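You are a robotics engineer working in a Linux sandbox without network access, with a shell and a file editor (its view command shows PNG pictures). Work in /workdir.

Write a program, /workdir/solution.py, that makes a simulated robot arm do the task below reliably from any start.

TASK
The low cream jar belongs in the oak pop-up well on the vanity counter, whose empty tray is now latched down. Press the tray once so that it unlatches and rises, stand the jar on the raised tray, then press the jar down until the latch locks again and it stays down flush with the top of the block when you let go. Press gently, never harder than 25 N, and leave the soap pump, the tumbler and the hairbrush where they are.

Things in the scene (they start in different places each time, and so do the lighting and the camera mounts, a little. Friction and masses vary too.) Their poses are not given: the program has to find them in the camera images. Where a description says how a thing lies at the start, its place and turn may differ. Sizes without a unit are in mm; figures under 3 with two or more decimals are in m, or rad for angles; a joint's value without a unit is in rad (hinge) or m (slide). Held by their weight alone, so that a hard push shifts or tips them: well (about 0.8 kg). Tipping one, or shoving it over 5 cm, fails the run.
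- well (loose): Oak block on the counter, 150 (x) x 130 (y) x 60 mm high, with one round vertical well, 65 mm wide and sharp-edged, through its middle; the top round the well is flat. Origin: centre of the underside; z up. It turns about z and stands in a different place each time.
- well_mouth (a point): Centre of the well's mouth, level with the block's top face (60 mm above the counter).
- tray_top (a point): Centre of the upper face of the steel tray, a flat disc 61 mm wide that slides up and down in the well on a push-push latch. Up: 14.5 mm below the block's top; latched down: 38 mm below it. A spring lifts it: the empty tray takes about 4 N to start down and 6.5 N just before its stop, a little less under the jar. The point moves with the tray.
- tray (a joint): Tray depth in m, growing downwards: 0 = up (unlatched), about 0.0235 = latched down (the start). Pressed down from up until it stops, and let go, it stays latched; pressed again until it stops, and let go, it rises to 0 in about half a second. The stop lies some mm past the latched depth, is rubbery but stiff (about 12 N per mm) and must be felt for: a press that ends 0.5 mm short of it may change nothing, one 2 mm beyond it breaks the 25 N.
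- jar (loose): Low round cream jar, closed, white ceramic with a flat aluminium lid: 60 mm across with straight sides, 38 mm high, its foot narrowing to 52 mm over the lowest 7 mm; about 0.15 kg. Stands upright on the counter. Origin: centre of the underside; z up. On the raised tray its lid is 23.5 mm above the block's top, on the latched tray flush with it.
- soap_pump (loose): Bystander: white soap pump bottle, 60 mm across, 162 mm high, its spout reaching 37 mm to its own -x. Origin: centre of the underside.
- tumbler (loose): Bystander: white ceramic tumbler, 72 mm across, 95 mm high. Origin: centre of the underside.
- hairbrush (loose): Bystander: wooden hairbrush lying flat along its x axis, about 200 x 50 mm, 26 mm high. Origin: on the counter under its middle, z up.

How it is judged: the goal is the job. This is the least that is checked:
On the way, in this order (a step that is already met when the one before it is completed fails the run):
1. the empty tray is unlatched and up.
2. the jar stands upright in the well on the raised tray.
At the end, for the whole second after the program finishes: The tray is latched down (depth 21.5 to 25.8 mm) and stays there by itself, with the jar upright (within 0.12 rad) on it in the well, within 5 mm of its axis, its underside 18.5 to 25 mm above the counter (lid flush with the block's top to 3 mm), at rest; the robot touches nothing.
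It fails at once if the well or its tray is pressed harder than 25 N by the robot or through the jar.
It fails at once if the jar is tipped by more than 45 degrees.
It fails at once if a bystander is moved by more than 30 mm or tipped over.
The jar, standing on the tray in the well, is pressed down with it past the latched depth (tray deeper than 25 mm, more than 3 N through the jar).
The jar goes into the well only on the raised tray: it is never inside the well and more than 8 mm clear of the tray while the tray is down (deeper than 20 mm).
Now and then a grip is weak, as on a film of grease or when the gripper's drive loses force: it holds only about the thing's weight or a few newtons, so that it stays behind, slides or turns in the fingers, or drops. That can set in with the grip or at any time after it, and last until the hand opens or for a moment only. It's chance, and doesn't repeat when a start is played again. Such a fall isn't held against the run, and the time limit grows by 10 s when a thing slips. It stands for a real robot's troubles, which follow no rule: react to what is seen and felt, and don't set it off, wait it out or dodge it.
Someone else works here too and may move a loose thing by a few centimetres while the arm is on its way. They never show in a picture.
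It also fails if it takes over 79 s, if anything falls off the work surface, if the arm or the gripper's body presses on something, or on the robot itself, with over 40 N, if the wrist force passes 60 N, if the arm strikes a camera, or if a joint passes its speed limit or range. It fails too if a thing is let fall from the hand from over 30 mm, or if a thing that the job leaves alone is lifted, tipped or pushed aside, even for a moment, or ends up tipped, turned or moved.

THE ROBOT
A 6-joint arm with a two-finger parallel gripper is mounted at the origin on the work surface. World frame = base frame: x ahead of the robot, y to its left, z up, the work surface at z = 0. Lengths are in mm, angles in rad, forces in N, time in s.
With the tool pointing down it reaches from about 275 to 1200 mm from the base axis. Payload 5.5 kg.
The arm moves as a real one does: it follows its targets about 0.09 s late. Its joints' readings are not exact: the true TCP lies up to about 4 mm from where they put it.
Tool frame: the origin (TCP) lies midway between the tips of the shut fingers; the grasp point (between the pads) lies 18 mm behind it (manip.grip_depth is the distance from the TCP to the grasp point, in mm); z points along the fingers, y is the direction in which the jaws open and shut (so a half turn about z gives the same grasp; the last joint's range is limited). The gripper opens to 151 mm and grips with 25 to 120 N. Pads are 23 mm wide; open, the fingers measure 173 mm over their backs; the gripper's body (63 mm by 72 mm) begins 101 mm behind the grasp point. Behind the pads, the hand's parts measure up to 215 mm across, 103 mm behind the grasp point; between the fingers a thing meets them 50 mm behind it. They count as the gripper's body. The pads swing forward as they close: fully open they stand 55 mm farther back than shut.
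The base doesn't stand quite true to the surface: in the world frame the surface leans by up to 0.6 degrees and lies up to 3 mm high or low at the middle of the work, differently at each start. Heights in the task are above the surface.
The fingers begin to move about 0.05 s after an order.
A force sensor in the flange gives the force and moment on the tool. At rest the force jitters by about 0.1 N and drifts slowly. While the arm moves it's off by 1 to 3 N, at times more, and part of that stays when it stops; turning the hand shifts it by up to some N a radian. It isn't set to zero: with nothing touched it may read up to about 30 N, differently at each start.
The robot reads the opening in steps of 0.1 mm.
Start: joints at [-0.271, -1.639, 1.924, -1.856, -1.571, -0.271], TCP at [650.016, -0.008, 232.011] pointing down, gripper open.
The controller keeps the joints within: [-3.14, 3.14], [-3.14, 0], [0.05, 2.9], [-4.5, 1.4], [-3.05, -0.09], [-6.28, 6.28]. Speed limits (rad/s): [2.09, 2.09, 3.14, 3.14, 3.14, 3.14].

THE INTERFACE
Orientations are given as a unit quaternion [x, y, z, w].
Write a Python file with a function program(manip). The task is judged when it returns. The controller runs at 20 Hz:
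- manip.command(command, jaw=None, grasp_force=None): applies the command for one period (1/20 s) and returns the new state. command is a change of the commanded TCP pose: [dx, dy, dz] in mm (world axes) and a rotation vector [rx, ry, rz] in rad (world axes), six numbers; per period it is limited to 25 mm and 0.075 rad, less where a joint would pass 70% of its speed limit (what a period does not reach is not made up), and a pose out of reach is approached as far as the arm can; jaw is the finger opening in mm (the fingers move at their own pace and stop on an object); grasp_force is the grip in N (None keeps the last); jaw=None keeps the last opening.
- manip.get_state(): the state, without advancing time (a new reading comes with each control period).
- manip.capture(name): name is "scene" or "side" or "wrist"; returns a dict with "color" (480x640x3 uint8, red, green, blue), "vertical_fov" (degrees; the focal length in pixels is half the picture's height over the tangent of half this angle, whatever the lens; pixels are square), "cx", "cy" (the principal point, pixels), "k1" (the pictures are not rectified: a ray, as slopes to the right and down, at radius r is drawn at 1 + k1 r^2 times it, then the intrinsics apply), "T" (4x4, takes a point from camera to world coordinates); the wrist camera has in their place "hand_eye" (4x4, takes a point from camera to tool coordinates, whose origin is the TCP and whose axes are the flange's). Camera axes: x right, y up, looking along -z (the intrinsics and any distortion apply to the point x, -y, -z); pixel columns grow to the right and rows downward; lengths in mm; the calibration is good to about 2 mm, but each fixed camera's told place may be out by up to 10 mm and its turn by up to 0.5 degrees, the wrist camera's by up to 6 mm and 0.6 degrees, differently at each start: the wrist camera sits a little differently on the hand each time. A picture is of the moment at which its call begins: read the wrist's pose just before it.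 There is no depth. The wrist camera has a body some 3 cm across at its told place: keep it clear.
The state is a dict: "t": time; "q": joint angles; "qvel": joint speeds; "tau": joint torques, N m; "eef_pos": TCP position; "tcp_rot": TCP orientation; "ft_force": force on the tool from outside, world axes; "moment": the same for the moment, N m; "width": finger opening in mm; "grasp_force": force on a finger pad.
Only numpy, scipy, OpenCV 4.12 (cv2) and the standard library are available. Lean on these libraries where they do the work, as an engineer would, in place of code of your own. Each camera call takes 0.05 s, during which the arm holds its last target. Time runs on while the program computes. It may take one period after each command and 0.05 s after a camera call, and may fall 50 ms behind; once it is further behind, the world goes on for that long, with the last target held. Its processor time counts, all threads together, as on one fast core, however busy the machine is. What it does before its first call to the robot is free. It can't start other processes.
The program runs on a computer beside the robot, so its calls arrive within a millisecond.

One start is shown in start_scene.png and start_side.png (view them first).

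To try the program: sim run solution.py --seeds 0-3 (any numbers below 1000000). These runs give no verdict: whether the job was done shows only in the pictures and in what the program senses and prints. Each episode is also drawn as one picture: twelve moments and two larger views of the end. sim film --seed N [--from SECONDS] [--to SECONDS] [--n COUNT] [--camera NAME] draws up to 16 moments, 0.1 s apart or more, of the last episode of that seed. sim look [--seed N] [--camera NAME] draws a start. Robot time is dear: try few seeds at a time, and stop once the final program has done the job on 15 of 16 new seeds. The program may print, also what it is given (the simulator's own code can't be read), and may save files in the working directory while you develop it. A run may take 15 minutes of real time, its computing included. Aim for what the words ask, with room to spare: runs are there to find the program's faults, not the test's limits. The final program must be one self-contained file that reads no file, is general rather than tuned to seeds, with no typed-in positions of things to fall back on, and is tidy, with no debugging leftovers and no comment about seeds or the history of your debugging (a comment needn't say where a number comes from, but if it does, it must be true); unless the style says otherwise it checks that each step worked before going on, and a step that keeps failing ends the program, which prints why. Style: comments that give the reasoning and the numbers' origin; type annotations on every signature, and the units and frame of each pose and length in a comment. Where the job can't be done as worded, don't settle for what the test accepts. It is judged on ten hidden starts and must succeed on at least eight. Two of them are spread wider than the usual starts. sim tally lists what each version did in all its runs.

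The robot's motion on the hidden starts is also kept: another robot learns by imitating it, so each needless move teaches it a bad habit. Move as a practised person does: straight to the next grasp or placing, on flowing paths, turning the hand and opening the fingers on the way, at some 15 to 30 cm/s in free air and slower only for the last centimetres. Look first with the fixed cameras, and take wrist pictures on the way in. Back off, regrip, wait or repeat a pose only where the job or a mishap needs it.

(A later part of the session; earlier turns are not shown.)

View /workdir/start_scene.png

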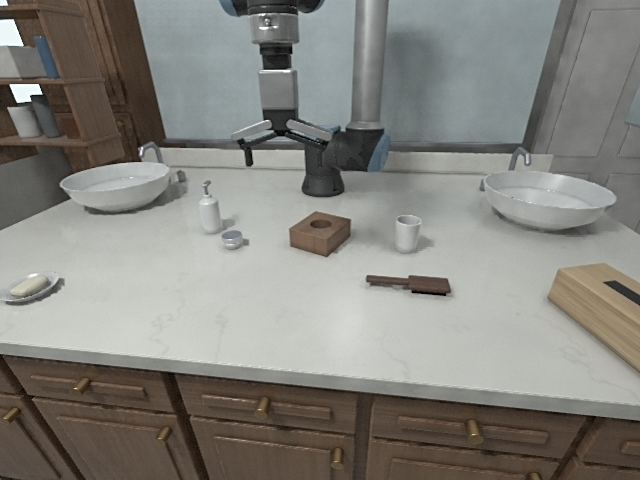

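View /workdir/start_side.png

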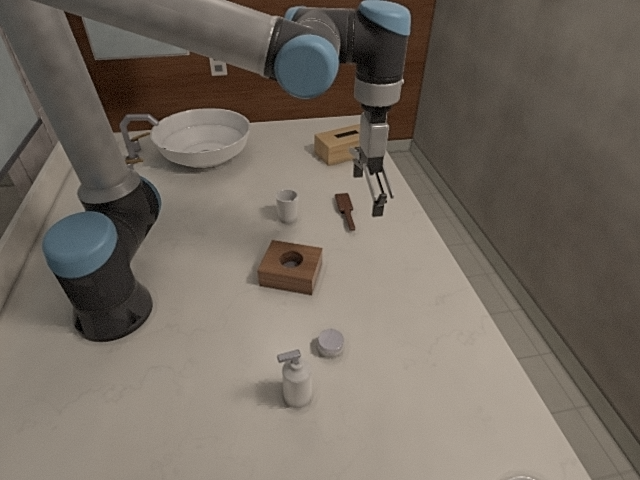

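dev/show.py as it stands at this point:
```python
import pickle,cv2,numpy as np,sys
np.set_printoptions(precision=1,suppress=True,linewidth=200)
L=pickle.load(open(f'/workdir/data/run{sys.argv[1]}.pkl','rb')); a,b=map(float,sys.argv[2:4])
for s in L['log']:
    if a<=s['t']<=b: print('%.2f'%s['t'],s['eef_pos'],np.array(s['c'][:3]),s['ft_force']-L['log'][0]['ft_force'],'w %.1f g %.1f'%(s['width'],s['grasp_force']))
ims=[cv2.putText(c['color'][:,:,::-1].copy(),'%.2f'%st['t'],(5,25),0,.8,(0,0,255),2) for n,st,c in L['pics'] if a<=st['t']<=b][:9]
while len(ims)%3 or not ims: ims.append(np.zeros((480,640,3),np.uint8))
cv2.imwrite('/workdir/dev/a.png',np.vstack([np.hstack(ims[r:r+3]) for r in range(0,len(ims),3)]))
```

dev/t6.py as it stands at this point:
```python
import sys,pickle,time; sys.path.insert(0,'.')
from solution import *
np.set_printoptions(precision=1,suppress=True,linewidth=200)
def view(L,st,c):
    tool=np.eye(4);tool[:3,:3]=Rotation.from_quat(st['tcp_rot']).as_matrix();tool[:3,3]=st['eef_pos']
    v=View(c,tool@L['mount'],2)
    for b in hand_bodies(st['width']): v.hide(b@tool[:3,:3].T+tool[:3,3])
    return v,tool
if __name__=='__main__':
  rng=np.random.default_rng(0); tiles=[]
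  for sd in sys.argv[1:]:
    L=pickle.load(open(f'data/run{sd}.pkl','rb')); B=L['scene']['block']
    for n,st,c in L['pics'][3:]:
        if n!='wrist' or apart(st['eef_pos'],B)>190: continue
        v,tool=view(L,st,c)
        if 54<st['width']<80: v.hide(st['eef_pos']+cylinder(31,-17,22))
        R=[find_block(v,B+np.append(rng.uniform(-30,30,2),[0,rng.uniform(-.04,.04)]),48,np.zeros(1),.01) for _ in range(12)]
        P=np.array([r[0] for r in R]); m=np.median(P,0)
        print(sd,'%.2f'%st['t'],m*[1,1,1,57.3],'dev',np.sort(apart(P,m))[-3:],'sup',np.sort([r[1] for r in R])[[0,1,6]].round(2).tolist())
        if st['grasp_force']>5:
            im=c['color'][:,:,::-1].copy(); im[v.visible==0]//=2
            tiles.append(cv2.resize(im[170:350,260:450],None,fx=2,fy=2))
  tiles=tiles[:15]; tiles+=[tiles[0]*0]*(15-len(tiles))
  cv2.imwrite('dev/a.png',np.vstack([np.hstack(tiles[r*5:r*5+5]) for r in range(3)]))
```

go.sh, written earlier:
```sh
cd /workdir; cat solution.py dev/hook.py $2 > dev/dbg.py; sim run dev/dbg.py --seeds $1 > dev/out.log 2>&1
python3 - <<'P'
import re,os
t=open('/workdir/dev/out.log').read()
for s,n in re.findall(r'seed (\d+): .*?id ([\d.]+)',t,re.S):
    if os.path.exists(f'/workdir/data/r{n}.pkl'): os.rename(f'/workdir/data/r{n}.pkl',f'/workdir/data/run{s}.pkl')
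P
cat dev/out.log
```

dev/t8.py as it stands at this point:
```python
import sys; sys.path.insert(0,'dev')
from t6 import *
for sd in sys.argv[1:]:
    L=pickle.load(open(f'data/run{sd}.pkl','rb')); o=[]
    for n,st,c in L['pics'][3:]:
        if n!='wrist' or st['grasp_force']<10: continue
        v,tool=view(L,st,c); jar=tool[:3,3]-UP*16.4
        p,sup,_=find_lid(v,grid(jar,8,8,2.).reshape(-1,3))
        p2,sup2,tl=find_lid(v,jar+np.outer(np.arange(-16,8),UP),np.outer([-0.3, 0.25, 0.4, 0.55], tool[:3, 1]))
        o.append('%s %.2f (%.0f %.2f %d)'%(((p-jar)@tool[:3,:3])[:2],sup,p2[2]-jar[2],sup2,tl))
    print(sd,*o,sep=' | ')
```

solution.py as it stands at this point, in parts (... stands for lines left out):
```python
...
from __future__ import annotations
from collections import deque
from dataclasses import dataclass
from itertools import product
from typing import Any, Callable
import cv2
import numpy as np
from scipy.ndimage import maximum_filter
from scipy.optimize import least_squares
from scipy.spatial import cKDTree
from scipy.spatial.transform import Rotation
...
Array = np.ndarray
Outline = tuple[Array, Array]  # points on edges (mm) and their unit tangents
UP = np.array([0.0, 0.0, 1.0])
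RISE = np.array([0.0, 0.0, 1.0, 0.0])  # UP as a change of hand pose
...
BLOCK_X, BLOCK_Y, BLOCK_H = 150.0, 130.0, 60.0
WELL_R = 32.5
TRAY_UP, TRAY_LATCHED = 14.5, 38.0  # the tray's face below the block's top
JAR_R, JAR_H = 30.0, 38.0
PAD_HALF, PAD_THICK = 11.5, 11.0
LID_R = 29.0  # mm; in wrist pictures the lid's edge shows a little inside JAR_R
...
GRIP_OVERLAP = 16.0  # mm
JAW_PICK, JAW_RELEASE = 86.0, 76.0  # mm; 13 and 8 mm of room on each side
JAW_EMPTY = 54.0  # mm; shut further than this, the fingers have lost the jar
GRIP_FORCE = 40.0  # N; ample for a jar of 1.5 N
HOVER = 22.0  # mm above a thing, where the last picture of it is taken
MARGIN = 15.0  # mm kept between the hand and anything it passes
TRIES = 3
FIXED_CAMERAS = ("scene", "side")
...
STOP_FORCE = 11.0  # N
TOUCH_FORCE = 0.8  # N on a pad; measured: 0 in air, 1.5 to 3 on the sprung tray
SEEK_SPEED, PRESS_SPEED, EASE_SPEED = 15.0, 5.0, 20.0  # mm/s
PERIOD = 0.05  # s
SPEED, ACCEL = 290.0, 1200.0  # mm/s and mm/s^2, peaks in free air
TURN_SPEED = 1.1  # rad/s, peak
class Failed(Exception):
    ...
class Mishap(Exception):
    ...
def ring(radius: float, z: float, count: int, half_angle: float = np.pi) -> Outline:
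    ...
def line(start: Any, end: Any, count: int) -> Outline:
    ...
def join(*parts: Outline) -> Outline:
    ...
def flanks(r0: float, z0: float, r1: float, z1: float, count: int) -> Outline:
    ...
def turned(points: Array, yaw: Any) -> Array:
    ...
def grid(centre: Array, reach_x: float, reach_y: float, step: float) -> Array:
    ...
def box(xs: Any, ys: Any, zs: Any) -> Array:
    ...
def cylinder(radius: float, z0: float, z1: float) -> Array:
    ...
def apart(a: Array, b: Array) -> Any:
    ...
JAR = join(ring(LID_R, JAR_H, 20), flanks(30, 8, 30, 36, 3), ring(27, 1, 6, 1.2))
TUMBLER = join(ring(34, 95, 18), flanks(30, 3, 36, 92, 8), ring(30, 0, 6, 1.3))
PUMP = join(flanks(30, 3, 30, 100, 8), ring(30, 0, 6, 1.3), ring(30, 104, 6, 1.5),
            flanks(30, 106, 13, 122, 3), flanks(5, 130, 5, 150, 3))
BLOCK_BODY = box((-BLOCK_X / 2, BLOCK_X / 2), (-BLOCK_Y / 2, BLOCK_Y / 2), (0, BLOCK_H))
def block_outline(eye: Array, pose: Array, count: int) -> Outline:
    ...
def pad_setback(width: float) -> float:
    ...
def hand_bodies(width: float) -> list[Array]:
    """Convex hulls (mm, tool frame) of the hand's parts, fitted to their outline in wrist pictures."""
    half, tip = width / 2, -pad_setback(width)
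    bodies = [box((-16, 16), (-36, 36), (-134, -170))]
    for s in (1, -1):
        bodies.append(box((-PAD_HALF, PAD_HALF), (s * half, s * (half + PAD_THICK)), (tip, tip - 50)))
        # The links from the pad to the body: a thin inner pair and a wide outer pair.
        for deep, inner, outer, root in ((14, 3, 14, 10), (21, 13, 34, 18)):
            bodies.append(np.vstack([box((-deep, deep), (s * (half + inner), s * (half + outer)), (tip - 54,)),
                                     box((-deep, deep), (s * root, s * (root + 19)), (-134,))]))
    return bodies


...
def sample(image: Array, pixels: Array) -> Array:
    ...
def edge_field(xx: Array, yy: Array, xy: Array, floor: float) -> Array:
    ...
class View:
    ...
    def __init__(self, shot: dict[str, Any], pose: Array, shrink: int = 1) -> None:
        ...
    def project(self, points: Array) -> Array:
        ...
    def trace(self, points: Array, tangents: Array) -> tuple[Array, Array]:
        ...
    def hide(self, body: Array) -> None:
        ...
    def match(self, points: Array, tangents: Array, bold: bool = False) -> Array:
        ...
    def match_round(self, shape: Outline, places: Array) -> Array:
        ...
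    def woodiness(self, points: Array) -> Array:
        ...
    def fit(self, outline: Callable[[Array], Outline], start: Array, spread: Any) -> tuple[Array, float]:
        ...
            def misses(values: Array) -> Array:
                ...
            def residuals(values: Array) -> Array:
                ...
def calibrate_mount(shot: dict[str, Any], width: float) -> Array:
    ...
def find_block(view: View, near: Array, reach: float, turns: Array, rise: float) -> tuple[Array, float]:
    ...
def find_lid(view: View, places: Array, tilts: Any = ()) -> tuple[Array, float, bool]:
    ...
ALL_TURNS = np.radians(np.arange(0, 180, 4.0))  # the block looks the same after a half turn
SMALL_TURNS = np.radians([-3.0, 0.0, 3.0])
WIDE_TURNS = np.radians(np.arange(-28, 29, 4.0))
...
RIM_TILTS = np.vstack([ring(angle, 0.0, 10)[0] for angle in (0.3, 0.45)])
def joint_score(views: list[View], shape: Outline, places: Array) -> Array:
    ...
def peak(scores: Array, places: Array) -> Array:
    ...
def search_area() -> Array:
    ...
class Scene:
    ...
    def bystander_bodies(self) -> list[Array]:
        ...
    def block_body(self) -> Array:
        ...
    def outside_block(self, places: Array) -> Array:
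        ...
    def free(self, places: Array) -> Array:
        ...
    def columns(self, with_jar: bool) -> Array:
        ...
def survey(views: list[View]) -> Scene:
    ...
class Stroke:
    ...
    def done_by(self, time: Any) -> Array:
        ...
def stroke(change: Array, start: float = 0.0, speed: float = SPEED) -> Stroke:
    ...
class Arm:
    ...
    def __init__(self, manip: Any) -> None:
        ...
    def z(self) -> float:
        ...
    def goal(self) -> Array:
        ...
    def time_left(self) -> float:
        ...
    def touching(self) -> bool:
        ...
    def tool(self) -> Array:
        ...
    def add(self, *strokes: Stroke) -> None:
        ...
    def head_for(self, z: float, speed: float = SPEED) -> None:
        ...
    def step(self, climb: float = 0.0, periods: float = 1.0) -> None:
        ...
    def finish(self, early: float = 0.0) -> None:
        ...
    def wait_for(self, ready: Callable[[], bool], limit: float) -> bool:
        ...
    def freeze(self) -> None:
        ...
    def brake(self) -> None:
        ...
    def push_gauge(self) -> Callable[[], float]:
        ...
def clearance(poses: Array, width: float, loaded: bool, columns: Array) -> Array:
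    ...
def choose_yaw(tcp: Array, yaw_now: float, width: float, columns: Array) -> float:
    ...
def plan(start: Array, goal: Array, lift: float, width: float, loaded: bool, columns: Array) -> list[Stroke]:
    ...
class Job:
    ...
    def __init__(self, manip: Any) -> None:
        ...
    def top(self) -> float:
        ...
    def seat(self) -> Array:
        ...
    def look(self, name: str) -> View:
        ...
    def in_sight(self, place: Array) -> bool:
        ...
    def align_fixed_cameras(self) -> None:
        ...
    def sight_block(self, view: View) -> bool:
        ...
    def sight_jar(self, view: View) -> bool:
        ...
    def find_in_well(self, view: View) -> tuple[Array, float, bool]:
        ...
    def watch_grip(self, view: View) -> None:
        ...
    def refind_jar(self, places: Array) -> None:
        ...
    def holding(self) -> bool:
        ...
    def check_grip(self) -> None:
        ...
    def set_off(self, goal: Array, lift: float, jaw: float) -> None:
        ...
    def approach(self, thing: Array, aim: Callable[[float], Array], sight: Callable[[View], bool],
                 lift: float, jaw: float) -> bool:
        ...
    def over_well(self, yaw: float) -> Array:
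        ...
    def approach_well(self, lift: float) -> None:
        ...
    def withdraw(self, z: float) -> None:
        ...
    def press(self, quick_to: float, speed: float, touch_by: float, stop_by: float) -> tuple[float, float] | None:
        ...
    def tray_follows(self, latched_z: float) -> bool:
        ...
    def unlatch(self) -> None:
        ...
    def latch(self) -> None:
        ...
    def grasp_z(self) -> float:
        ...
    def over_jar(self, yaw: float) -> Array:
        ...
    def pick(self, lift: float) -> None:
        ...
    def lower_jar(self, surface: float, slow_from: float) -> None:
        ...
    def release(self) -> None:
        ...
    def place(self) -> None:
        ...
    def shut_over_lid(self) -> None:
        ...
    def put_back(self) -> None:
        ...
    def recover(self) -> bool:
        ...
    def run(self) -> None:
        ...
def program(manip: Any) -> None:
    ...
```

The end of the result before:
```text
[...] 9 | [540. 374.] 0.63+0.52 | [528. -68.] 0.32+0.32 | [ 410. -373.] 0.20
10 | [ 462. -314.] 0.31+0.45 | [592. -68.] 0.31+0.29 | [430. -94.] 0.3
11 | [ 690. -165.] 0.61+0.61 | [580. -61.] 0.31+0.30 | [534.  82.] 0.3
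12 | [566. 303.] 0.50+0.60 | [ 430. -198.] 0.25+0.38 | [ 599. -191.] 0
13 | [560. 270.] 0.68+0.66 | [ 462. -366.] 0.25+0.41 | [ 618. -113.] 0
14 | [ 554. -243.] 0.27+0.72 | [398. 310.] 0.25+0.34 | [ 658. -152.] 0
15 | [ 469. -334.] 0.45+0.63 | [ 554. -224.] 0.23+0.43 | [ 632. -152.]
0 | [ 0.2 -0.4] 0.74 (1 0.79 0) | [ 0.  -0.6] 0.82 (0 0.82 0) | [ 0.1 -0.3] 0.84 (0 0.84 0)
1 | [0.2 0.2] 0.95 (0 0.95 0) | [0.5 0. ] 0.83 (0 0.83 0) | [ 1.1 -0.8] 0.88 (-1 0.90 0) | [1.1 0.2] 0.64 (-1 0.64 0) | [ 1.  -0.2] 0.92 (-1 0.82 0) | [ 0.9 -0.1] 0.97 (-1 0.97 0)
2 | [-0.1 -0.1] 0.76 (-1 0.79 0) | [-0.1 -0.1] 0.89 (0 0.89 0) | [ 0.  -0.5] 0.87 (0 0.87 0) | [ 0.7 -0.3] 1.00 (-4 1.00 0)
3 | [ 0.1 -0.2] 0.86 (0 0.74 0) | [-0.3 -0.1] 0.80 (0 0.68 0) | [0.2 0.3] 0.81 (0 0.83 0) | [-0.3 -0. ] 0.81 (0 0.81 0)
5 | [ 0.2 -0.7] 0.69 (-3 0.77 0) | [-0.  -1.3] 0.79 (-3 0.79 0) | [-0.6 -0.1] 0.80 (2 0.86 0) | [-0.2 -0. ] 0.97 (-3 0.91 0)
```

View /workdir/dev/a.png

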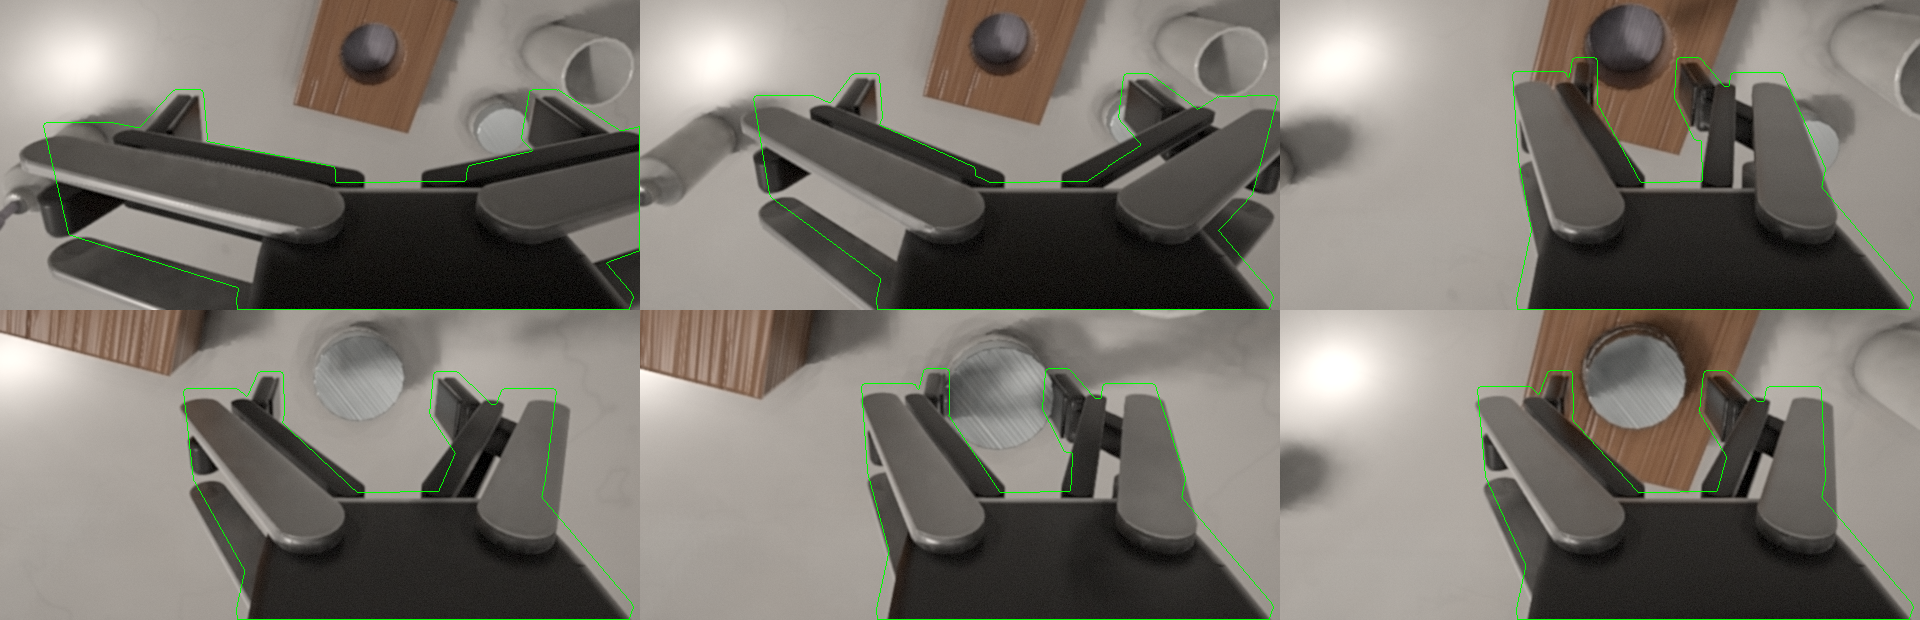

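```bash
cd /workdir; sed -i 's/((14, 3, 14, 10), (21, 13, 34, 18))/((14, 2, 14, 4), (21, 13, 39, 19))/' solution.py; bash dev/go.sh 6,8,10,12,14 | cut -c1-170
```

```text
seed 6: stopped at 14.18 s: the program stopped with an error, or used up its computing time (14.18 s, 0.63 s of it while the program computed)
  peaks (forces smoothed over 0.04 s; joint_speed as a share of its limit): {'wrist_N': 38.27, 'joint_speed': 0.35}
  printed:
    Traceback (most recent call last):
      File "/workdir/dev/dbg.py", line 1038, in run
        self.place()
        ~~~~~~~~~~^^
      File "/workdir/dev/dbg.py", line 1070, in g
        try: r=f(self,*a,**k)
               ~^^^^^^^^^^^^^
      File "/workdir/dev/dbg.py", line 967, in place
        self.approach_well(12.0)
        ~~~~~~~~~~~~~~~~~~^^^^^^
      File "/workdir/dev/dbg.py", line 827, in approach_well
        if not self.approach(self.scene.block, self.over_well, self.sight_block, lift, 0.0):
               ~~~~~~~~~~~~~^^^^^^^^^^^^^^^^^^^^^^^^^^^^^^^^^^^^^^^^^^^^^^^^^^^^^^^^^^^^^^^
      File "/workdir/dev/dbg.py", line 1070, in g
        try: r=f(self,*a,**k)
               ~^^^^^^^^^^^^^
      File "/workdir/dev/dbg.py", line 802, in approach
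        seen = sight(self.look("wrist"))
      File "/workdir/dev/dbg.py", line 1070, in g
        try: r=f(self,*a,**k)
               ~^^^^^^^^^^^^^
      File "/workdir/dev/dbg.py", line 701, in sight_block
        self.watch_grip(view)
        ~~~~~~~~~~~~~~~^^^^^^
      File "/workdir/dev/dbg.py", line 1070, in g
        try: r=f(self,*a,**k)
               ~^^^^^^^^^^^^^
      File "/workdir/dev/dbg.py", line 740, in watch_grip
        raise Mishap("the jar has turned in the fingers")
    program.Mishap: the jar has turned in the fingers
    
    During handling of the above exception, another exception occurred:
    
    Traceback (most recent call last):
      File "/workdir/dev/dbg.py", line 1085, in program
        try: _prog(_Proxy(manip))
             ~~~~~^^^^^^^^^^^^^^^
      File "/workdir/dev/dbg.py", line 1050, in program
        Job(manip).run()
        ~~~~~~~~~~~~~~^^
      File "/workdir/dev/dbg.py", line 1044, in run
        lift, seated = 0.0, self.recover()
                            ~~~~~~~~~~~~^^
      File "/workdir/dev/dbg.py", line 1070, in g
        try: r=f(self,*a,**k)
               ~^^^^^^^^^^^^^
      File "/workdir/dev/dbg.py", line 1021, in recover
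        near_block = scene.outside_block(arm.goal) < 2 * JAR_R
                     ~~~~~~~~~~~~~~~~~~~^^^^^^^^^^
      File "/workdir/dev/dbg.py", line 404, in outside_block
        own = turned(places.reshape(-1, 3) - self.block[:3], -self.block[3])
                     ~~~~~~~~~~~~~~^^^^^^^
    ValueError: cannot reshape array of size 4 into shape (3)
      1.03 sight_block True [522.4 131.3  -2.1 171.1] tcp [640.7  10.  231.8] s0.93/-5.3 s0.97/0.0 s1.00/0.0 s0.88/-2.1 11ms
      1.38 sight_block True [522.4 130.6  -2.3 171. ] tcp [582.7  70.4 211.7]  s0.90/-2.3 11ms
      1.68 sight_block True [522.8 129.9  -1.7 171. ] tcp [532.4 120.3 131.9]  s0.72/-1.7 8ms
    0.00-1.78 approach True  yaw -0
    1.78-3.83 press [22.8 17. ]  yaw -0
    3.83-4.43 tray_follows True  yaw -0
    0.00-4.43 unlatch None (np.float64(60.82211804431396), array([  83.2,  -21.9, -220.8])) yaw -0
    4.43-4.63 align_fixed_cameras None (array([ 437.9, -306.6,    0.8]), array([ 632.9, -254.6,    0.8]), array([548.4, 336.9,   0.8])) yaw -0
      6.53 sight_jar True [ 449.8 -288.5    0.8] tcp [ 463.  -178.6   73.9]  s0.94/0.8 s1.00/0.8 s0.63/30.0 19ms
      6.88 sight_jar False [ 449.8 -288.5    0.8] tcp [ 453.4 -248.1   67.4]  s0.38/29.6 14ms
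      7.23 sight_jar True [ 437.6 -303.9    0.8] tcp [ 451.  -282.4   62.5]  s0.86/29.0 11ms
      7.48 sight_jar True [ 437.6 -303.9    0.8] tcp [ 443.5 -296.4   60.9]  s0.92/29.2 7ms
    4.63-7.58 approach True  yaw -0
    4.63-8.38 pick None [  7.3   4.  -16.4] yaw -0
      10.03 watch_grip None 0.0 tcp [486.4 -35.   99.1]  s0.54/29.3 s0.62/29.1 3ms
      10.03 sight_block True [524.3 130.2   0.8 171. ] tcp [486.4 -35.   99.1]  s0.69/0.8 15ms
      10.38 watch_grip None 0.0 tcp [502.9  52.5  99.1]  s0.63/29.1 7ms
      10.38 sight_block True [524.1 130.1   0.8 170.9] tcp [502.9  52.5  99.1]  s0.85/0.8 11ms
    10.88 watch_grip raised Mishap('the jar has turned in the fingers')
    10.88 sight_block raised Mishap('the jar has turned in the fingers')
    10.88 approach raised Mishap('the jar has turned in the fingers')
    10.88 place raised Mishap('the jar has turned in the fingers')
    the jar has turned in the fingers
    11.08-14.08 put_back None  yaw -0
    14.18 recover raised ValueError('cannot reshape array of size 4 into shape (3)')
    id 1354.1438
seed 8: ran (15.63 s, 0.63 s of it while the program computed)
  peaks (forces smoothed over 0.04 s; joint_speed as a share of its limit): {'wrist_N': 14.57, 'joint_speed': 0.37}; upsets: ['jar was moved 16 mm at 5.8 s']
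  printed:
      1.03 sight_block True [549.8  40.3  -6.8  19. ] tcp [634.5   6.1 228.9] .81/-3.1 s0.91/-0.0 s0.96/-0.0 s0.87/-6.8 12ms
      1.48 sight_block True [551.5  40.1  -5.3  19.2] tcp [553.2  39.  121.7]  s0.69/-5.3 11ms
    0.00-1.58 approach True  yaw -0
    1.63-3.63 press [19.9 14.1]  yaw -0
    3.63-4.23 tray_follows True  yaw -0
    0.00-4.23 unlatch None (np.float64(57.88365644444105), array([  84.6,  -18.2, -223.6])) yaw -0
    4.23-4.43 align_fixed_cameras None (array([ 396.6, -278.6,   -2.1]), array([ 572.1, -213.6,   -2.1]), array([513.6, 345.4,  -2.1])) yaw -0
      6.08 sight_jar True [ 405.4 -268.1   -2.1] tcp [ 435.4 -199.3   70.3]  s0.88/-2.1 s0.97/-2.1 s1.00/29.4 15ms
      6.58 sight_jar True [ 406.7 -267.2   -2.1] tcp [ 406.5 -265.    60. ]  s0.98/29.3 11ms
    4.43-6.68 approach True  yaw -0
    4.43-7.48 pick None [ -0.1  -0.3 -16.4] yaw -0
      8.63 watch_grip None 0.0 tcp [ 473.5 -125.6   96.2]  s1.00/29.4 s0.91/29.4 3ms
      8.63 sight_block True [554.3  40.7  -2.1  19. ] tcp [ 473.5 -125.6   96.2]  s0.77/-2.1 15ms
      8.98 watch_grip None 0.0 tcp [516.2 -37.3  96.2]  s1.00/29.4 9ms
      8.98 sight_block True [553.1  40.9  -2.1  19. ] tcp [516.2 -37.3  96.2]  s0.78/-2.1 19ms
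      9.43 watch_grip None 0.0 tcp [550.2  34.5  96.2]  s0.91/29.7 7ms
      9.43 sight_block True [552.1  40.3  -2.1  19.1] tcp [550.2  34.5  96.2]  s0.66/-2.1 15ms
    7.48-9.53 approach True  yaw -0
    7.48-10.58 place None -2.3388271821648345 yaw -0
      10.98 sight_block True [551.8  39.8  -2.1  19.2] tcp [552.4  40.2  89.2]  s1.00/29.7 s0.55/-2.1 s0.55/-2.1 75ms
    10.58-11.33 shut_over_lid None  yaw -0
    11.33-13.18 press [81.1 52. ]  yaw -0
    13.18-13.83 tray_follows False  yaw -0
    11.33-14.33 latch None  yaw -0
    done: the jar is latched down in the well
    id 1385.2505
seed 10: ran (14.8 s, 0.6 s of it while the program computed)
  peaks (forces smoothed over 0.04 s; joint_speed as a share of its limit): {'wrist_N': 15.32, 'joint_speed': 0.28}
  printed:
      1.20 sight_block True [492.9 -37.3  -4.  155.6] tcp [589.2 -10.2 215.7] 0.79/0.7 s0.99/-0.0 s0.90/-0.0 s0.97/-4.0 10ms
      1.55 sight_block True [493.2 -38.4  -4.1 155.5] tcp [504.1 -29.2 122.8]  s0.91/-4.1 7ms
    0.00-1.65 approach True  yaw 0
    1.65-3.60 press [21.9 16.1]  yaw 0
    3.60-4.20 tray_follows True  yaw 0
    0.00-4.20 unlatch None (np.float64(59.881032979685585), array([  86.8,  -15.9, -228.2])) yaw 0
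    4.20-4.40 align_fixed_cameras None (array([ 468. , -327.1,   -0.1]), array([ 624. , -249.1,   -0.1]), array([455. , 296.9,  -0.1])) yaw 0
      5.60 sight_jar True [ 465.1 -322.8   -0.1] tcp [ 479.6 -196.2   79. ]  s0.96/-0.1 s0.83/-0.1 s0.95/29.5 12ms
      5.95 sight_jar True [ 465.7 -323.2   -0.1] tcp [ 470.3 -283.3   69.2]  s0.94/29.1 11ms
      6.20 sight_jar True [ 466.  -322.8   -0.1] tcp [ 465.8 -316.9   62.9]  s0.88/29.2 11ms
    4.40-6.30 approach True  yaw 0
    4.40-7.10 pick None [ -1.    1.7 -16.4] yaw 0
      8.05 watch_grip None 0.0 tcp [ 477.4 -208.5   98.2]  s0.66/29.1 s0.94/29.9 7ms
      8.05 sight_block True [493.5 -37.3  -0.1 155.4] tcp [ 477.4 -208.5   98.2]  s0.68/-0.1 15ms
      8.40 watch_grip None 0.0 tcp [ 487.2 -110.8   98.1]  s0.97/29.4 8ms
      8.40 sight_block True [493.6 -37.7  -0.1 155.4] tcp [ 487.2 -110.8   98.1]  s0.57/-0.1 s0.57/-0.1 86ms
      8.75 watch_grip None 0.0 tcp [493.6 -47.5  98.1]  s1.00/29.6 7ms
      8.75 sight_block True [493.9 -38.7  -0.1 155.6] tcp [493.6 -47.5  98.1]  s0.96/-0.1 15ms
    7.10-8.85 approach True  yaw 0
    7.10-9.80 place None 0.6370160108288374 yaw 0
      10.15 sight_block True [493.7 -38.8  -0.1 155.6] tcp [494.2 -39.1  87.8]  s1.00/29.7 s0.92/-0.1 8ms
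    9.80-10.50 shut_over_lid None  yaw 0
    10.50-12.35 press [83.1 54. ]  yaw 0
    12.35-13.00 tray_follows False  yaw 0
    10.50-13.50 latch None  yaw 0
    done: the jar is latched down in the well
    id 1354.4177
seed 12: ran (14.52 s, 0.67 s of it while the program computed)
  peaks (forces smoothed over 0.04 s; joint_speed as a share of its limit): {'wrist_N': 15.57, 'joint_speed': 0.3}
  printed:
      1.07 sight_block True [591.4 144.   -3.2 157.4] tcp [644.5  14.5 231.8] .93/-4.8 s0.77/-0.0 s0.91/-0.0 s0.94/-3.2 10ms
      1.42 sight_block True [590.7 142.9  -3.5 157.3] tcp [612.3  95.6 179.1]  s0.84/-3.5 7ms
      1.67 sight_block True [590.4 142.3  -3.  157.3] tcp [593.3 138.4 109.9]  s0.99/-3.0 10ms
    0.00-1.77 approach True  yaw 0
    1.77-3.82 press [20.7 15.1]  yaw 0
    3.82-4.42 tray_follows True  yaw 0
    0.00-4.42 unlatch None (np.float64(58.74068668449362), array([  81.4,  -19.6, -220.6])) yaw 0
    4.42-4.62 align_fixed_cameras None (array([566.8, 295.5,  -1.3]), array([ 612.3, -257. ,   -1.3]), array([ 443.3, -263.5,   -1.3])) yaw 0
      4.87 sight_jar True [565.2 301.6  -1.3] tcp [590.2 142.3  44.1]  s0.85/-1.3 s0.92/-1.3 s0.82/29.6 15ms
      5.22 sight_jar True [565.  301.6  -1.3] tcp [588.4 156.2  82.8]  s0.72/29.8 11ms
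      5.57 sight_jar True [565.4 300.8  -1.3] tcp [579.7 207.   81.4]  s0.73/29.2 12ms
      5.92 sight_jar True [564.  300.7  -1.3] tcp [570.7 265.4  72.1]  s0.81/29.5 13ms
      6.22 sight_jar True [563.7 300.7  -1.3] tcp [565.5 296.5  62.6]  s0.63/29.7 11ms
    4.62-6.32 approach True  yaw 55
    4.62-7.12 pick None [  0.2  -0.2 -16.4] yaw 55
      8.07 watch_grip None 0.0 tcp [579.9 203.5  97. ]  s0.91/29.2 s0.68/29.0 4ms
      8.07 sight_block True [589.7 141.1  -1.3 157.4] tcp [579.9 203.5  97. ]  s0.98/-1.3 12ms
      8.47 watch_grip None 0.0 tcp [589.5 141.6  97. ]  s0.82/29.4 7ms
      8.47 sight_block True [590.3 141.4  -1.3 157.3] tcp [589.5 141.6  97. ]  s0.87/-1.3 15ms
    7.12-8.57 approach True  yaw 55
    7.12-9.52 place None 0.5937170838973813 yaw 55
      9.87 sight_block True [590.1 141.5  -1.3 157.3] tcp [590.3 141.4  86.7]  s0.92/29.5 s0.81/-1.3 8ms
    9.52-10.22 shut_over_lid None  yaw 55
    10.22-12.07 press [79.5 53.1]  yaw 55
    12.07-12.72 tray_follows False  yaw 55
    10.22-13.22 latch None  yaw 55
    done: the jar is latched down in the well
    id 1350.6481
seed 14: ran (15.62 s, 0.57 s of it while the program computed)
  peaks (forces smoothed over 0.04 s; joint_speed as a share of its limit): {'wrist_N': 15.13, 'joint_speed': 0.29}
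  printed:
      0.97 sight_block True [530.6 101.7  -4.1  24.3] tcp [637.7   9.9 231.6] .83/-2.1 s0.96/-0.0 s0.94/-0.0 s0.93/-4.1 11ms
      1.47 sight_block True [529.9 100.4  -3.9  24.3] tcp [543.6  90.8 130.4]  s0.85/-3.9 7ms
    0.00-1.57 approach True  yaw -0
    1.57-3.67 press [19.8 14. ]  yaw -0
    3.67-4.32 tray_follows True  yaw -0
    0.00-4.32 unlatch None (np.float64(57.84889738084089), array([  86.1,  -21.3, -223.2])) yaw -0
    4.32-4.52 align_fixed_cameras None (array([ 562.8, -235.7,   -2.2]), array([ 653.8, -209.7,   -2.2]), array([471.8, 310.3,  -2.2])) yaw -0
      5.97 sight_jar True [ 556.8 -240.7   -2.2] tcp [ 551.2 -116.    73.6]  s0.99/-2.2 s0.86/-2.2 s0.88/29.5 11ms
      6.32 sight_jar True [ 556.7 -240.9   -2.2] tcp [ 556.3 -200.7   65. ]  s0.81/29.7 11ms
      6.57 sight_jar True [ 557.2 -240.8   -2.2] tcp [ 556.3 -235.1   60.2]  s0.95/29.6 11ms
    4.52-6.67 approach True  yaw 10
    4.52-7.47 pick None [ -0.4  -0.  -16.4] yaw 10
      8.67 watch_grip None 0.0 tcp [543.8 -70.9  96.1]  s0.68/29.3 s0.76/29.2 8ms
      8.67 sight_block True [530.7 101.   -2.1  24.3] tcp [543.8 -70.9  96.1]  s0.90/-2.1 15ms
      9.02 watch_grip None 0.0 tcp [536.6  24.6  96.1]  s0.91/29.4 7ms
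      9.02 sight_block True [530.2 100.5  -2.1  24.3] tcp [536.6  24.6  96.1]  s0.84/-2.1 15ms
      9.42 watch_grip None 0.0 tcp [531.3  92.5  96.1]  s1.00/29.9 4ms
      9.42 sight_block True [530.  100.2  -2.1  24.2] tcp [531.3  92.5  96.1]  s0.67/-2.1 16ms
    7.47-9.52 approach True  yaw 10
    7.47-10.57 place None -2.339338443171357 yaw 10
      10.97 sight_block True [529.8 100.   -2.1  24.3] tcp [530.3 100.1  89.2]  s1.00/29.5 s0.77/-2.1 7ms
    10.57-11.32 shut_over_lid None  yaw 10
    11.32-13.17 press [81.1 51.9]  yaw 10
    13.17-13.82 tray_follows False  yaw 10
    11.32-14.32 latch None  yaw 10
    done: the jar is latched down in the well
    id 1363.5267
seed 6 drawn, picture: /workdir/pics/film_42_6.png
seed 8 drawn, picture: /workdir/pics/film_42_8.png
seed 10 drawn, picture: /workdir/pics/film_42_10.png
seed 12 drawn, picture: /workdir/pics/film_42_12.png
seed 14 drawn, picture: /workdir/pics/film_42_14.png
5 run
```

```bash
cd /workdir; python3 dev/show.py 8 10 10.8;  python3 dev/show.py 14 10.1 10.8; python3 dev/show.py 6 6.4 14.2 | awk '($1>8.1&&$1<8.7)||$1>13.4'
```

View /workdir/dev/a.png

```text
10.03 [551.9  40.6  71. ] [ 0.   0.  -1.5] [-0.8  0.3 -1.1] w 57.8 g 42.6
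10.08 [552.   40.6  69.6] [ 0.   0.  -1.5] [-1.1  0.4 -0.6] w 57.8 g 42.6
10.13 [552.   40.6  68.1] [ 0.   0.  -1.5] [-0.8  0.7 -0.9] w 57.8 g 42.6
10.18 [552.   40.6  66.6] [ 0.   0.  -1.5] [-1.1  0.3 -0.8] w 57.8 g 42.6
10.23 [552.   40.6  65.1] [ 0.   0.  -1.5] [-0.6  0.3 -0.9] w 57.8 g 42.6
10.28 [552.   40.6  63.6] [ 0.   0.  -1.5] [-0.3  0.7 -0.1] w 57.8 g 42.6
10.33 [552.   40.6  62.1] [ 0.   0.  -1.5] [-0.5  0.4 -1.1] w 57.8 g 42.6
10.38 [552.   40.6  60.6] [ 0.   0.  -1.5] [-0.6  0.7 -0.9] w 57.8 g 42.6
10.43 [552.   40.6  59.1] [ 0.   0.  -1.5] [-0.6  0.7 -0.6] w 57.8 g 42.6
10.48 [552.1  40.6  57.7] [ 0.   0.  -1.5] [-1.4  0.6  2.6] w 57.8 g 42.9
10.53 [552.2  40.5  56.4] [0. 0. 0.] [-1.   0.8  2.3] w 57.8 g 42.9
10.58 [552.1  40.6  55.5] [0. 0. 0.] [-0.7  0.6  0.2] w 64.2 g 0.0
10.63 [552.   40.6  55.3] [-0.  -0.   1.5] [-0.7  0.7  0.1] w 72.1 g 0.0
10.68 [551.9  40.6  56.1] [-0.  -0.   4.2] [-0.6  0.7 -0.9] w 75.8 g 0.0
10.73 [551.7  40.6  58.6] [-0.  -0.1  6.3] [-0.6  0.4 -1.6] w 75.9 g 0.0
10.78 [551.6  40.6  63.4] [-0.  -0.1  7.4] [-0.2  0.5 -2. ] w 75.9 g 0.0
10.12 [530.2 100.3  68.1] [ 0.   0.  -1.5] [-0.1 -0.  -1. ] w 57.9 g 42.7
10.17 [530.2 100.3  66.6] [ 0.   0.  -1.5] [ 0.   0.5 -1.3] w 57.9 g 42.7
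10.22 [530.2 100.3  65.1] [ 0.   0.  -1.5] [-0.2  0.4 -1.3] w 57.9 g 42.7
10.27 [530.2 100.3  63.6] [ 0.   0.  -1.5] [-0.1  0.6 -0.9] w 57.9 g 42.7
10.32 [530.2 100.3  62.1] [ 0.   0.  -1.5] [-0.   0.7 -1.7] w 57.9 g 42.7
10.37 [530.2 100.3  60.6] [ 0.   0.  -1.5] [-0.6  0.3 -1.8] w 57.9 g 42.7
10.42 [530.2 100.3  59.1] [ 0.   0.  -1.5] [-0.2 -0.3 -1.4] w 57.9 g 42.7
10.47 [530.3 100.3  57.7] [ 0.   0.  -1.5] [-1.2  0.2  2.8] w 57.9 g 43.0
10.52 [530.4 100.3  56.3] [0. 0. 0.] [-0.6  0.   2.3] w 57.9 g 43.0
10.57 [530.3 100.3  55.5] [0. 0. 0.] [-0.2  0.3  0.1] w 64.4 g 0.0
10.62 [530.2 100.3  55.3] [-0.  -0.   1.5] [-0.3  0.1 -0.3] w 72.2 g 0.0
10.67 [530.1 100.3  56. ] [-0.  -0.   4.2] [-0.3  0.2 -1.6] w 75.9 g 0.0
10.72 [529.9 100.3  58.6] [-0.1 -0.   6.3] [ 0.2  0.4 -2.7] w 75.9 g 0.0
10.77 [529.8 100.3  63.4] [-0.1 -0.   7.4] [-0.1  0.9 -2.3] w 75.9 g 0.0
8.13 [ 437.4 -303.6   18.9] [ 0.   0.  -0.4] [-1.1 -0.2 -1. ] w 85.9 g 0.0
8.18 [ 437.4 -303.6   17.3] [0. 0. 0.] [-0.8 -0.  -0.6] w 85.9 g 0.0
8.23 [ 437.4 -303.6   16.8] [0. 0. 0.] [-0.6 -0.2 -0.4] w 79.7 g 0.0
8.28 [ 437.5 -303.7   16.8] [0. 0. 0.] [-0.8 -0.  -0.1] w 71.6 g 0.0
8.33 [ 437.6 -303.8   16.8] [0. 0. 0.] [-0.9  0.  -0.1] w 63.6 g 0.0
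8.38 [ 437.8 -304.1   17.2] [0. 0. 0.] [ 1.9 -2.9  8.7] w 57.6 g 42.2
8.48 [ 438.  -304.3   17.4] [0.  0.  1.5] [-0.  -0.7  2. ] w 57.6 g 42.7
8.53 [ 437.6 -303.9   17.9] [0.  0.  4.4] [-1.1  0.3 -3.1] w 57.6 g 42.5
8.58 [ 437.3 -303.5   20.4] [0.  0.  6.9] [-0.9  0.4 -3.3] w 57.6 g 42.5
8.63 [ 437.2 -303.3   25.5] [0.1 0.6 9. ] [-1.  -0.4 -4. ] w 57.6 g 42.5
8.68 [ 437.3 -303.    33. ] [ 0.3  1.5 10.4] [-1.  -0.6 -2.4] w 57.6 g 42.5
13.43 [ 438.3 -301.4   42. ] [-0.2 -1.  -0.8] [-1.4 -0.5 -1.6] w 57.6 g 42.6
13.48 [ 437.9 -303.    41. ] [-0.  -0.2 -0.6] [-1.1 -0.1 -1.4] w 57.6 g 42.6
13.53 [ 437.8 -303.8   40.2] [ 0.   0.  -1.9] [-0.8  0.2 -1. ] w 57.6 g 42.6
13.58 [ 437.8 -304.1   38.9] [ 0.   0.  -3.7] [-0.8  0.3  0.1] w 57.6 g 42.6
13.63 [ 437.9 -304.3   36.3] [ 0.   0.  -5.1] [-0.2  0.5  0.2] w 57.6 g 42.6
13.68 [ 438.  -304.3   32.3] [ 0.   0.  -3.1] [-0.7 -0.5 -1.4] w 57.6 g 42.6
13.73 [ 437.8 -304.1   28.5] [ 0.   0.  -1.5] [-0.3 -0.1 -2.7] w 57.6 g 42.6
13.78 [ 437.6 -303.9   25.8] [ 0.   0.  -1.5] [-0.9  0.1 -1.4] w 57.6 g 42.6
13.83 [ 437.6 -303.9   24. ] [ 0.   0.  -1.5] [-0.7 -0.2 -0.9] w 57.6 g 42.6
13.88 [ 437.7 -303.9   22.5] [ 0.   0.  -1.5] [-0.6 -0.3 -0.9] w 57.6 g 42.6
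13.93 [ 437.7 -304.    21. ] [ 0.   0.  -1.5] [-0.8 -0.  -1.5] w 57.6 g 42.6
13.98 [ 437.7 -304.    19.5] [ 0.   0.  -1.5] [-0.9  0.5 -1.3] w 57.6 g 42.6
14.03 [ 437.8 -304.    18. ] [ 0.   0.  -1.5] [-0.8 -0.1 -1. ] w 57.6 g 42.6
14.08 [ 438.1 -304.5   17. ] [ 0.   0.  -1.5] [-3.9  4.5 33. ] w 57.6 g 45.6
14.13 [ 439.1 -305.7   16.9] [0. 0. 0.] [-5.1  5.7 48.4] w 57.6 g 46.8
14.18 [ 438.7 -305.3   15.7] [0. 0. 0.] [-0.7  0.6 -0.5] w 64.1 g 0.0
```

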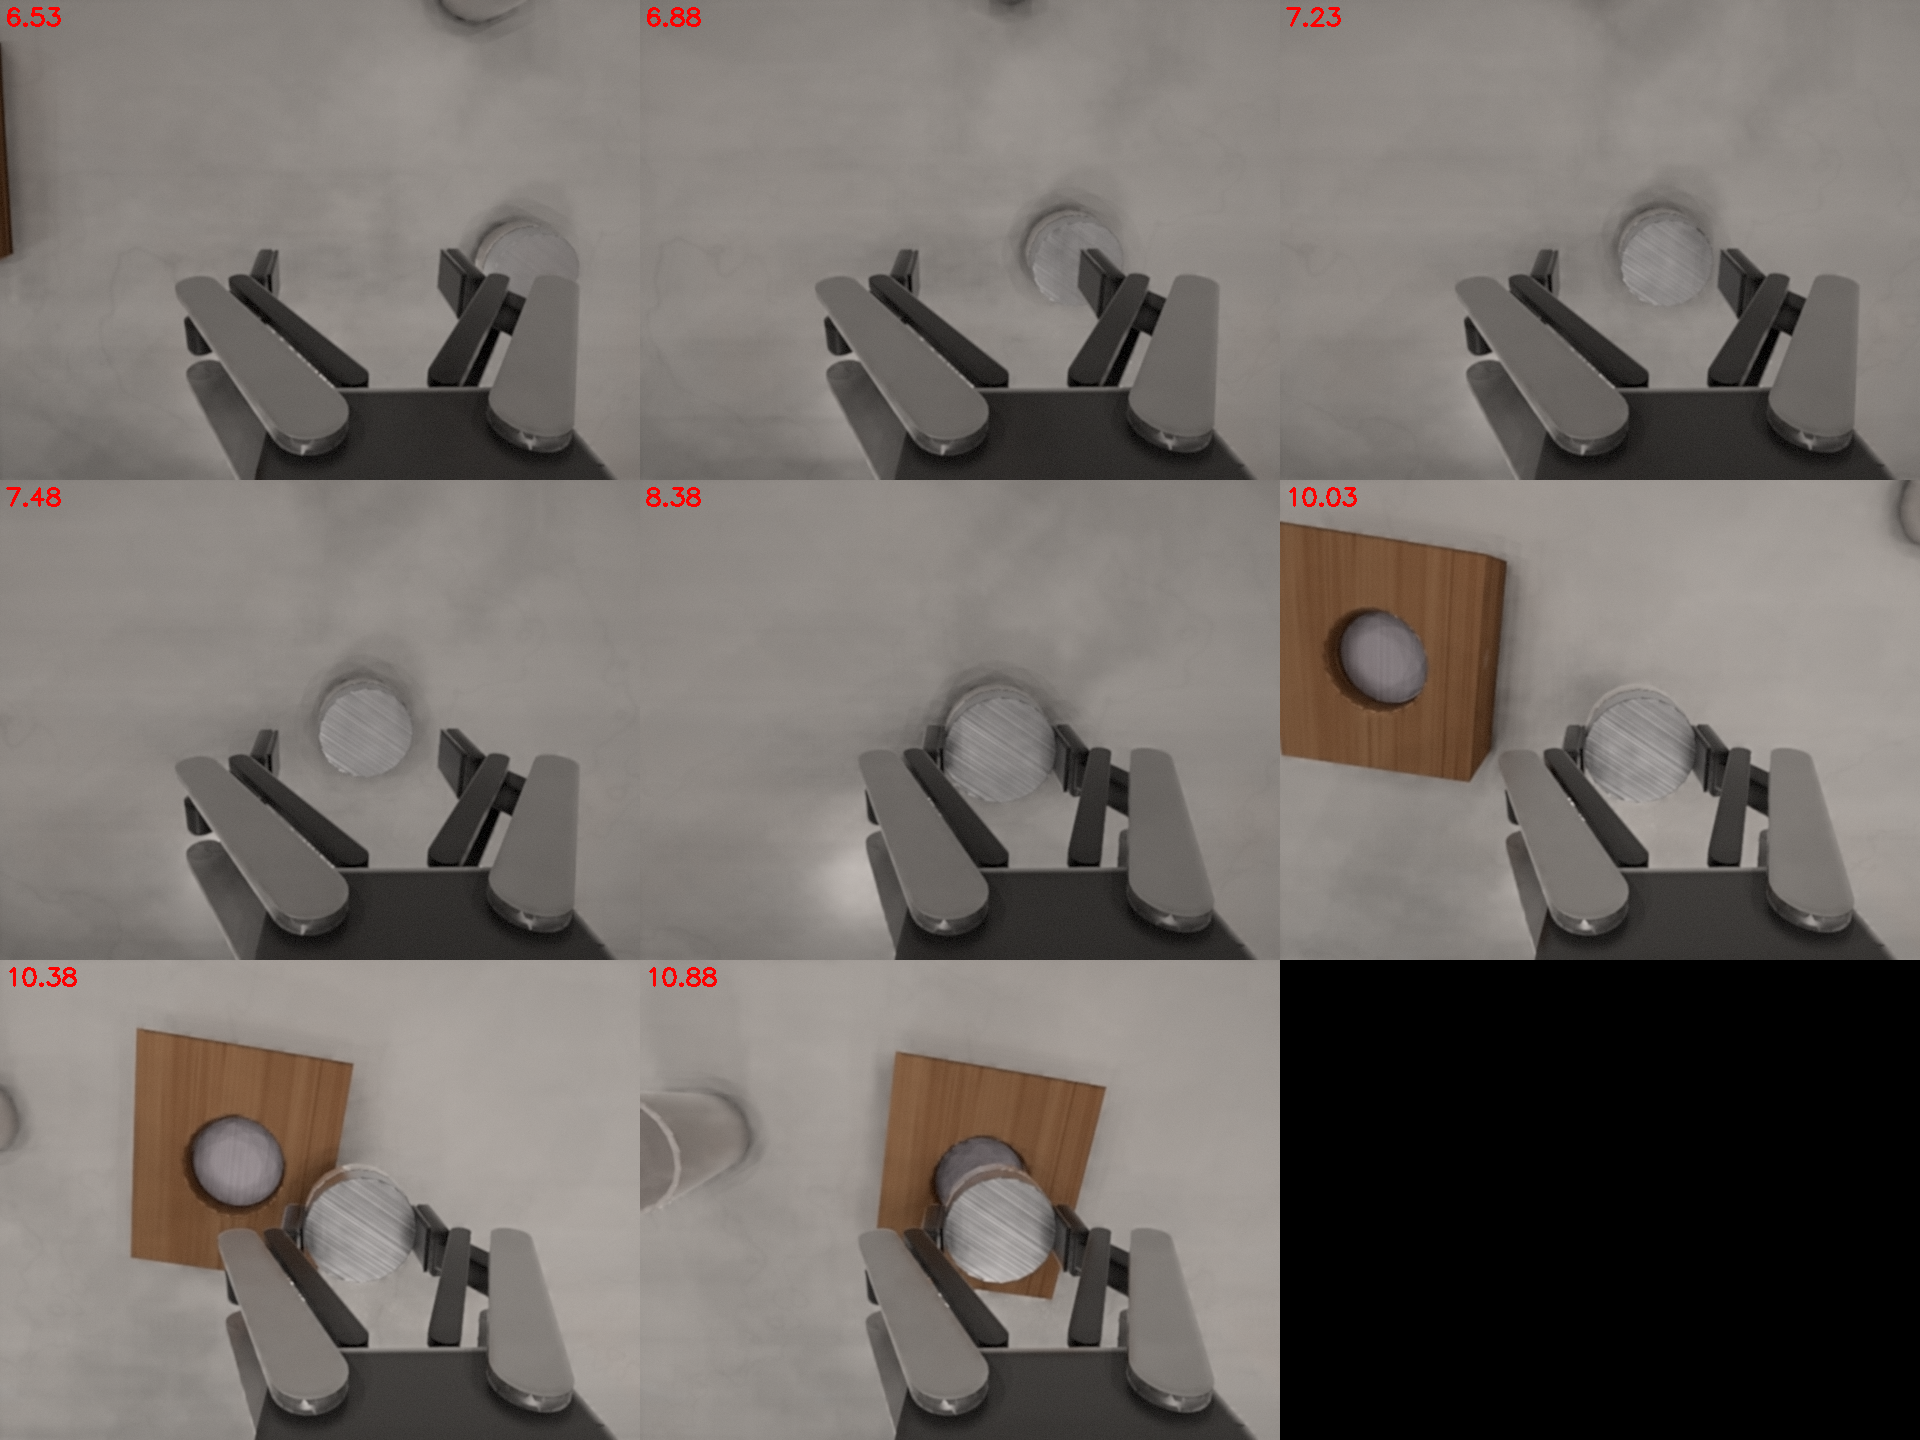

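```bash
cd /workdir; export OMP_NUM_THREADS=1; cat > dev/t9.py <<'E'
import sys; sys.path.insert(0,'dev')
from t6 import *
import solution as S
def field(c,sig,floor,shr,hp=0):
    rgb=c['color'].astype(np.float32); mix=np.array([[1/3,1/3,1/3],[2,0,-2]],np.float32)
    sm=cv2.resize(rgb,None,fx=1/shr,fy=1/shr,interpolation=cv2.INTER_AREA)
    l=cv2.transform(cv2.log(cv2.GaussianBlur(sm,(0,0),sig)+20),mix); l[...,1]=cv2.GaussianBlur(l[...,1],(0,0),.8*2/shr)
    if hp: l=l-cv2.GaussianBlur(l,(0,0),hp)*np.float32(.8)
    gx=cv2.Sobel(l,cv2.CV_32F,1,0,scale=1/8);gy=cv2.Sobel(l,cv2.CV_32F,0,1,scale=1/8)
    return edge_field(*(p[...,0]+p[...,1] for p in (gx*gx,gy*gy,gx*gy)),floor)
var={'base':(.8,.012,2),'s.4':(.4,.015,2),'hp':(.4,.012,2,1.5),'full':(.8,.01,1),'fullhp':(.8,.008,1,2.5)}
res={k:[] for k in var}; res2={k:[] for k in var}
for sd in sys.argv[1:]:
    L=pickle.load(open(f'data/run{sd}.pkl','rb')); g=[s for s in L['log'] if s['grasp_force']>20][0]
    J=np.append(g['eef_pos'][:2],L['scene']['block'][2]); J[:2]=L['log'][L['log'].index(g)-1]['eef_pos'][:2] if False else J[:2]
    for n,st,c in L['pics'][3:]:
        if n!='wrist': continue
        held=st['grasp_force']>10
        if not held and not(g['t']-1.25<st['t']<g['t']): continue
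        v,tool=view(L,st,c); j=tool[:3,3]-UP*16.4 if held else J
        for k,a in var.items():
            v.faint=field(c,*a); v.shrink=a[2]; P=grid(j,40,40,1.25).reshape(-1,3); r=ring(29.3,38,36)
            sc=v.match(r[0]+P[:,None],r[1]); d=apart(P,j)
            res[k].append((sc[d<2].max()-sc[d>4].max(),sc[d<2].max(),int(sd),st['t']))
for k,r in res.items():
    r=np.array(r); print(k,len(r),np.round(np.sort(r[:,0])[:8],2).tolist(),'med %.2f'%np.median(r[:,0]),'min score %.2f'%r[:,1].min(), r[r[:,0].argsort()[:3],2:].tolist())
E
python3 dev/t9.py 0 1 2 3 5 6 8 10 12 14
```

```text
base 57 [-0.02, -0.02, 0.0, 0.02, 0.03, 0.04, 0.06, 0.06] med 0.12 min score 0.40 [[10.0, 7.1], [6.0, 8.3833], [14.0, 7.4667]]
s.4 57 [-0.0, 0.0, 0.03, 0.03, 0.04, 0.07, 0.07, 0.08] med 0.14 min score 0.38 [[10.0, 7.1], [6.0, 8.3833], [6.0, 10.0333]]
hp 57 [-0.04, 0.0, 0.01, 0.01, 0.01, 0.02, 0.03, 0.04] med 0.09 min score 0.33 [[12.0, 8.0667], [10.0, 7.1], [6.0, 10.3833]]
full 57 [-0.01, 0.04, 0.05, 0.08, 0.08, 0.08, 0.1, 0.11] med 0.18 min score 0.39 [[10.0, 7.1], [6.0, 8.3833], [14.0, 7.4667]]
fullhp 57 [0.01, 0.01, 0.04, 0.04, 0.04, 0.06, 0.06, 0.06] med 0.12 min score 0.35 [[12.0, 8.0667], [10.0, 7.1], [6.0, 10.3833]]
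```

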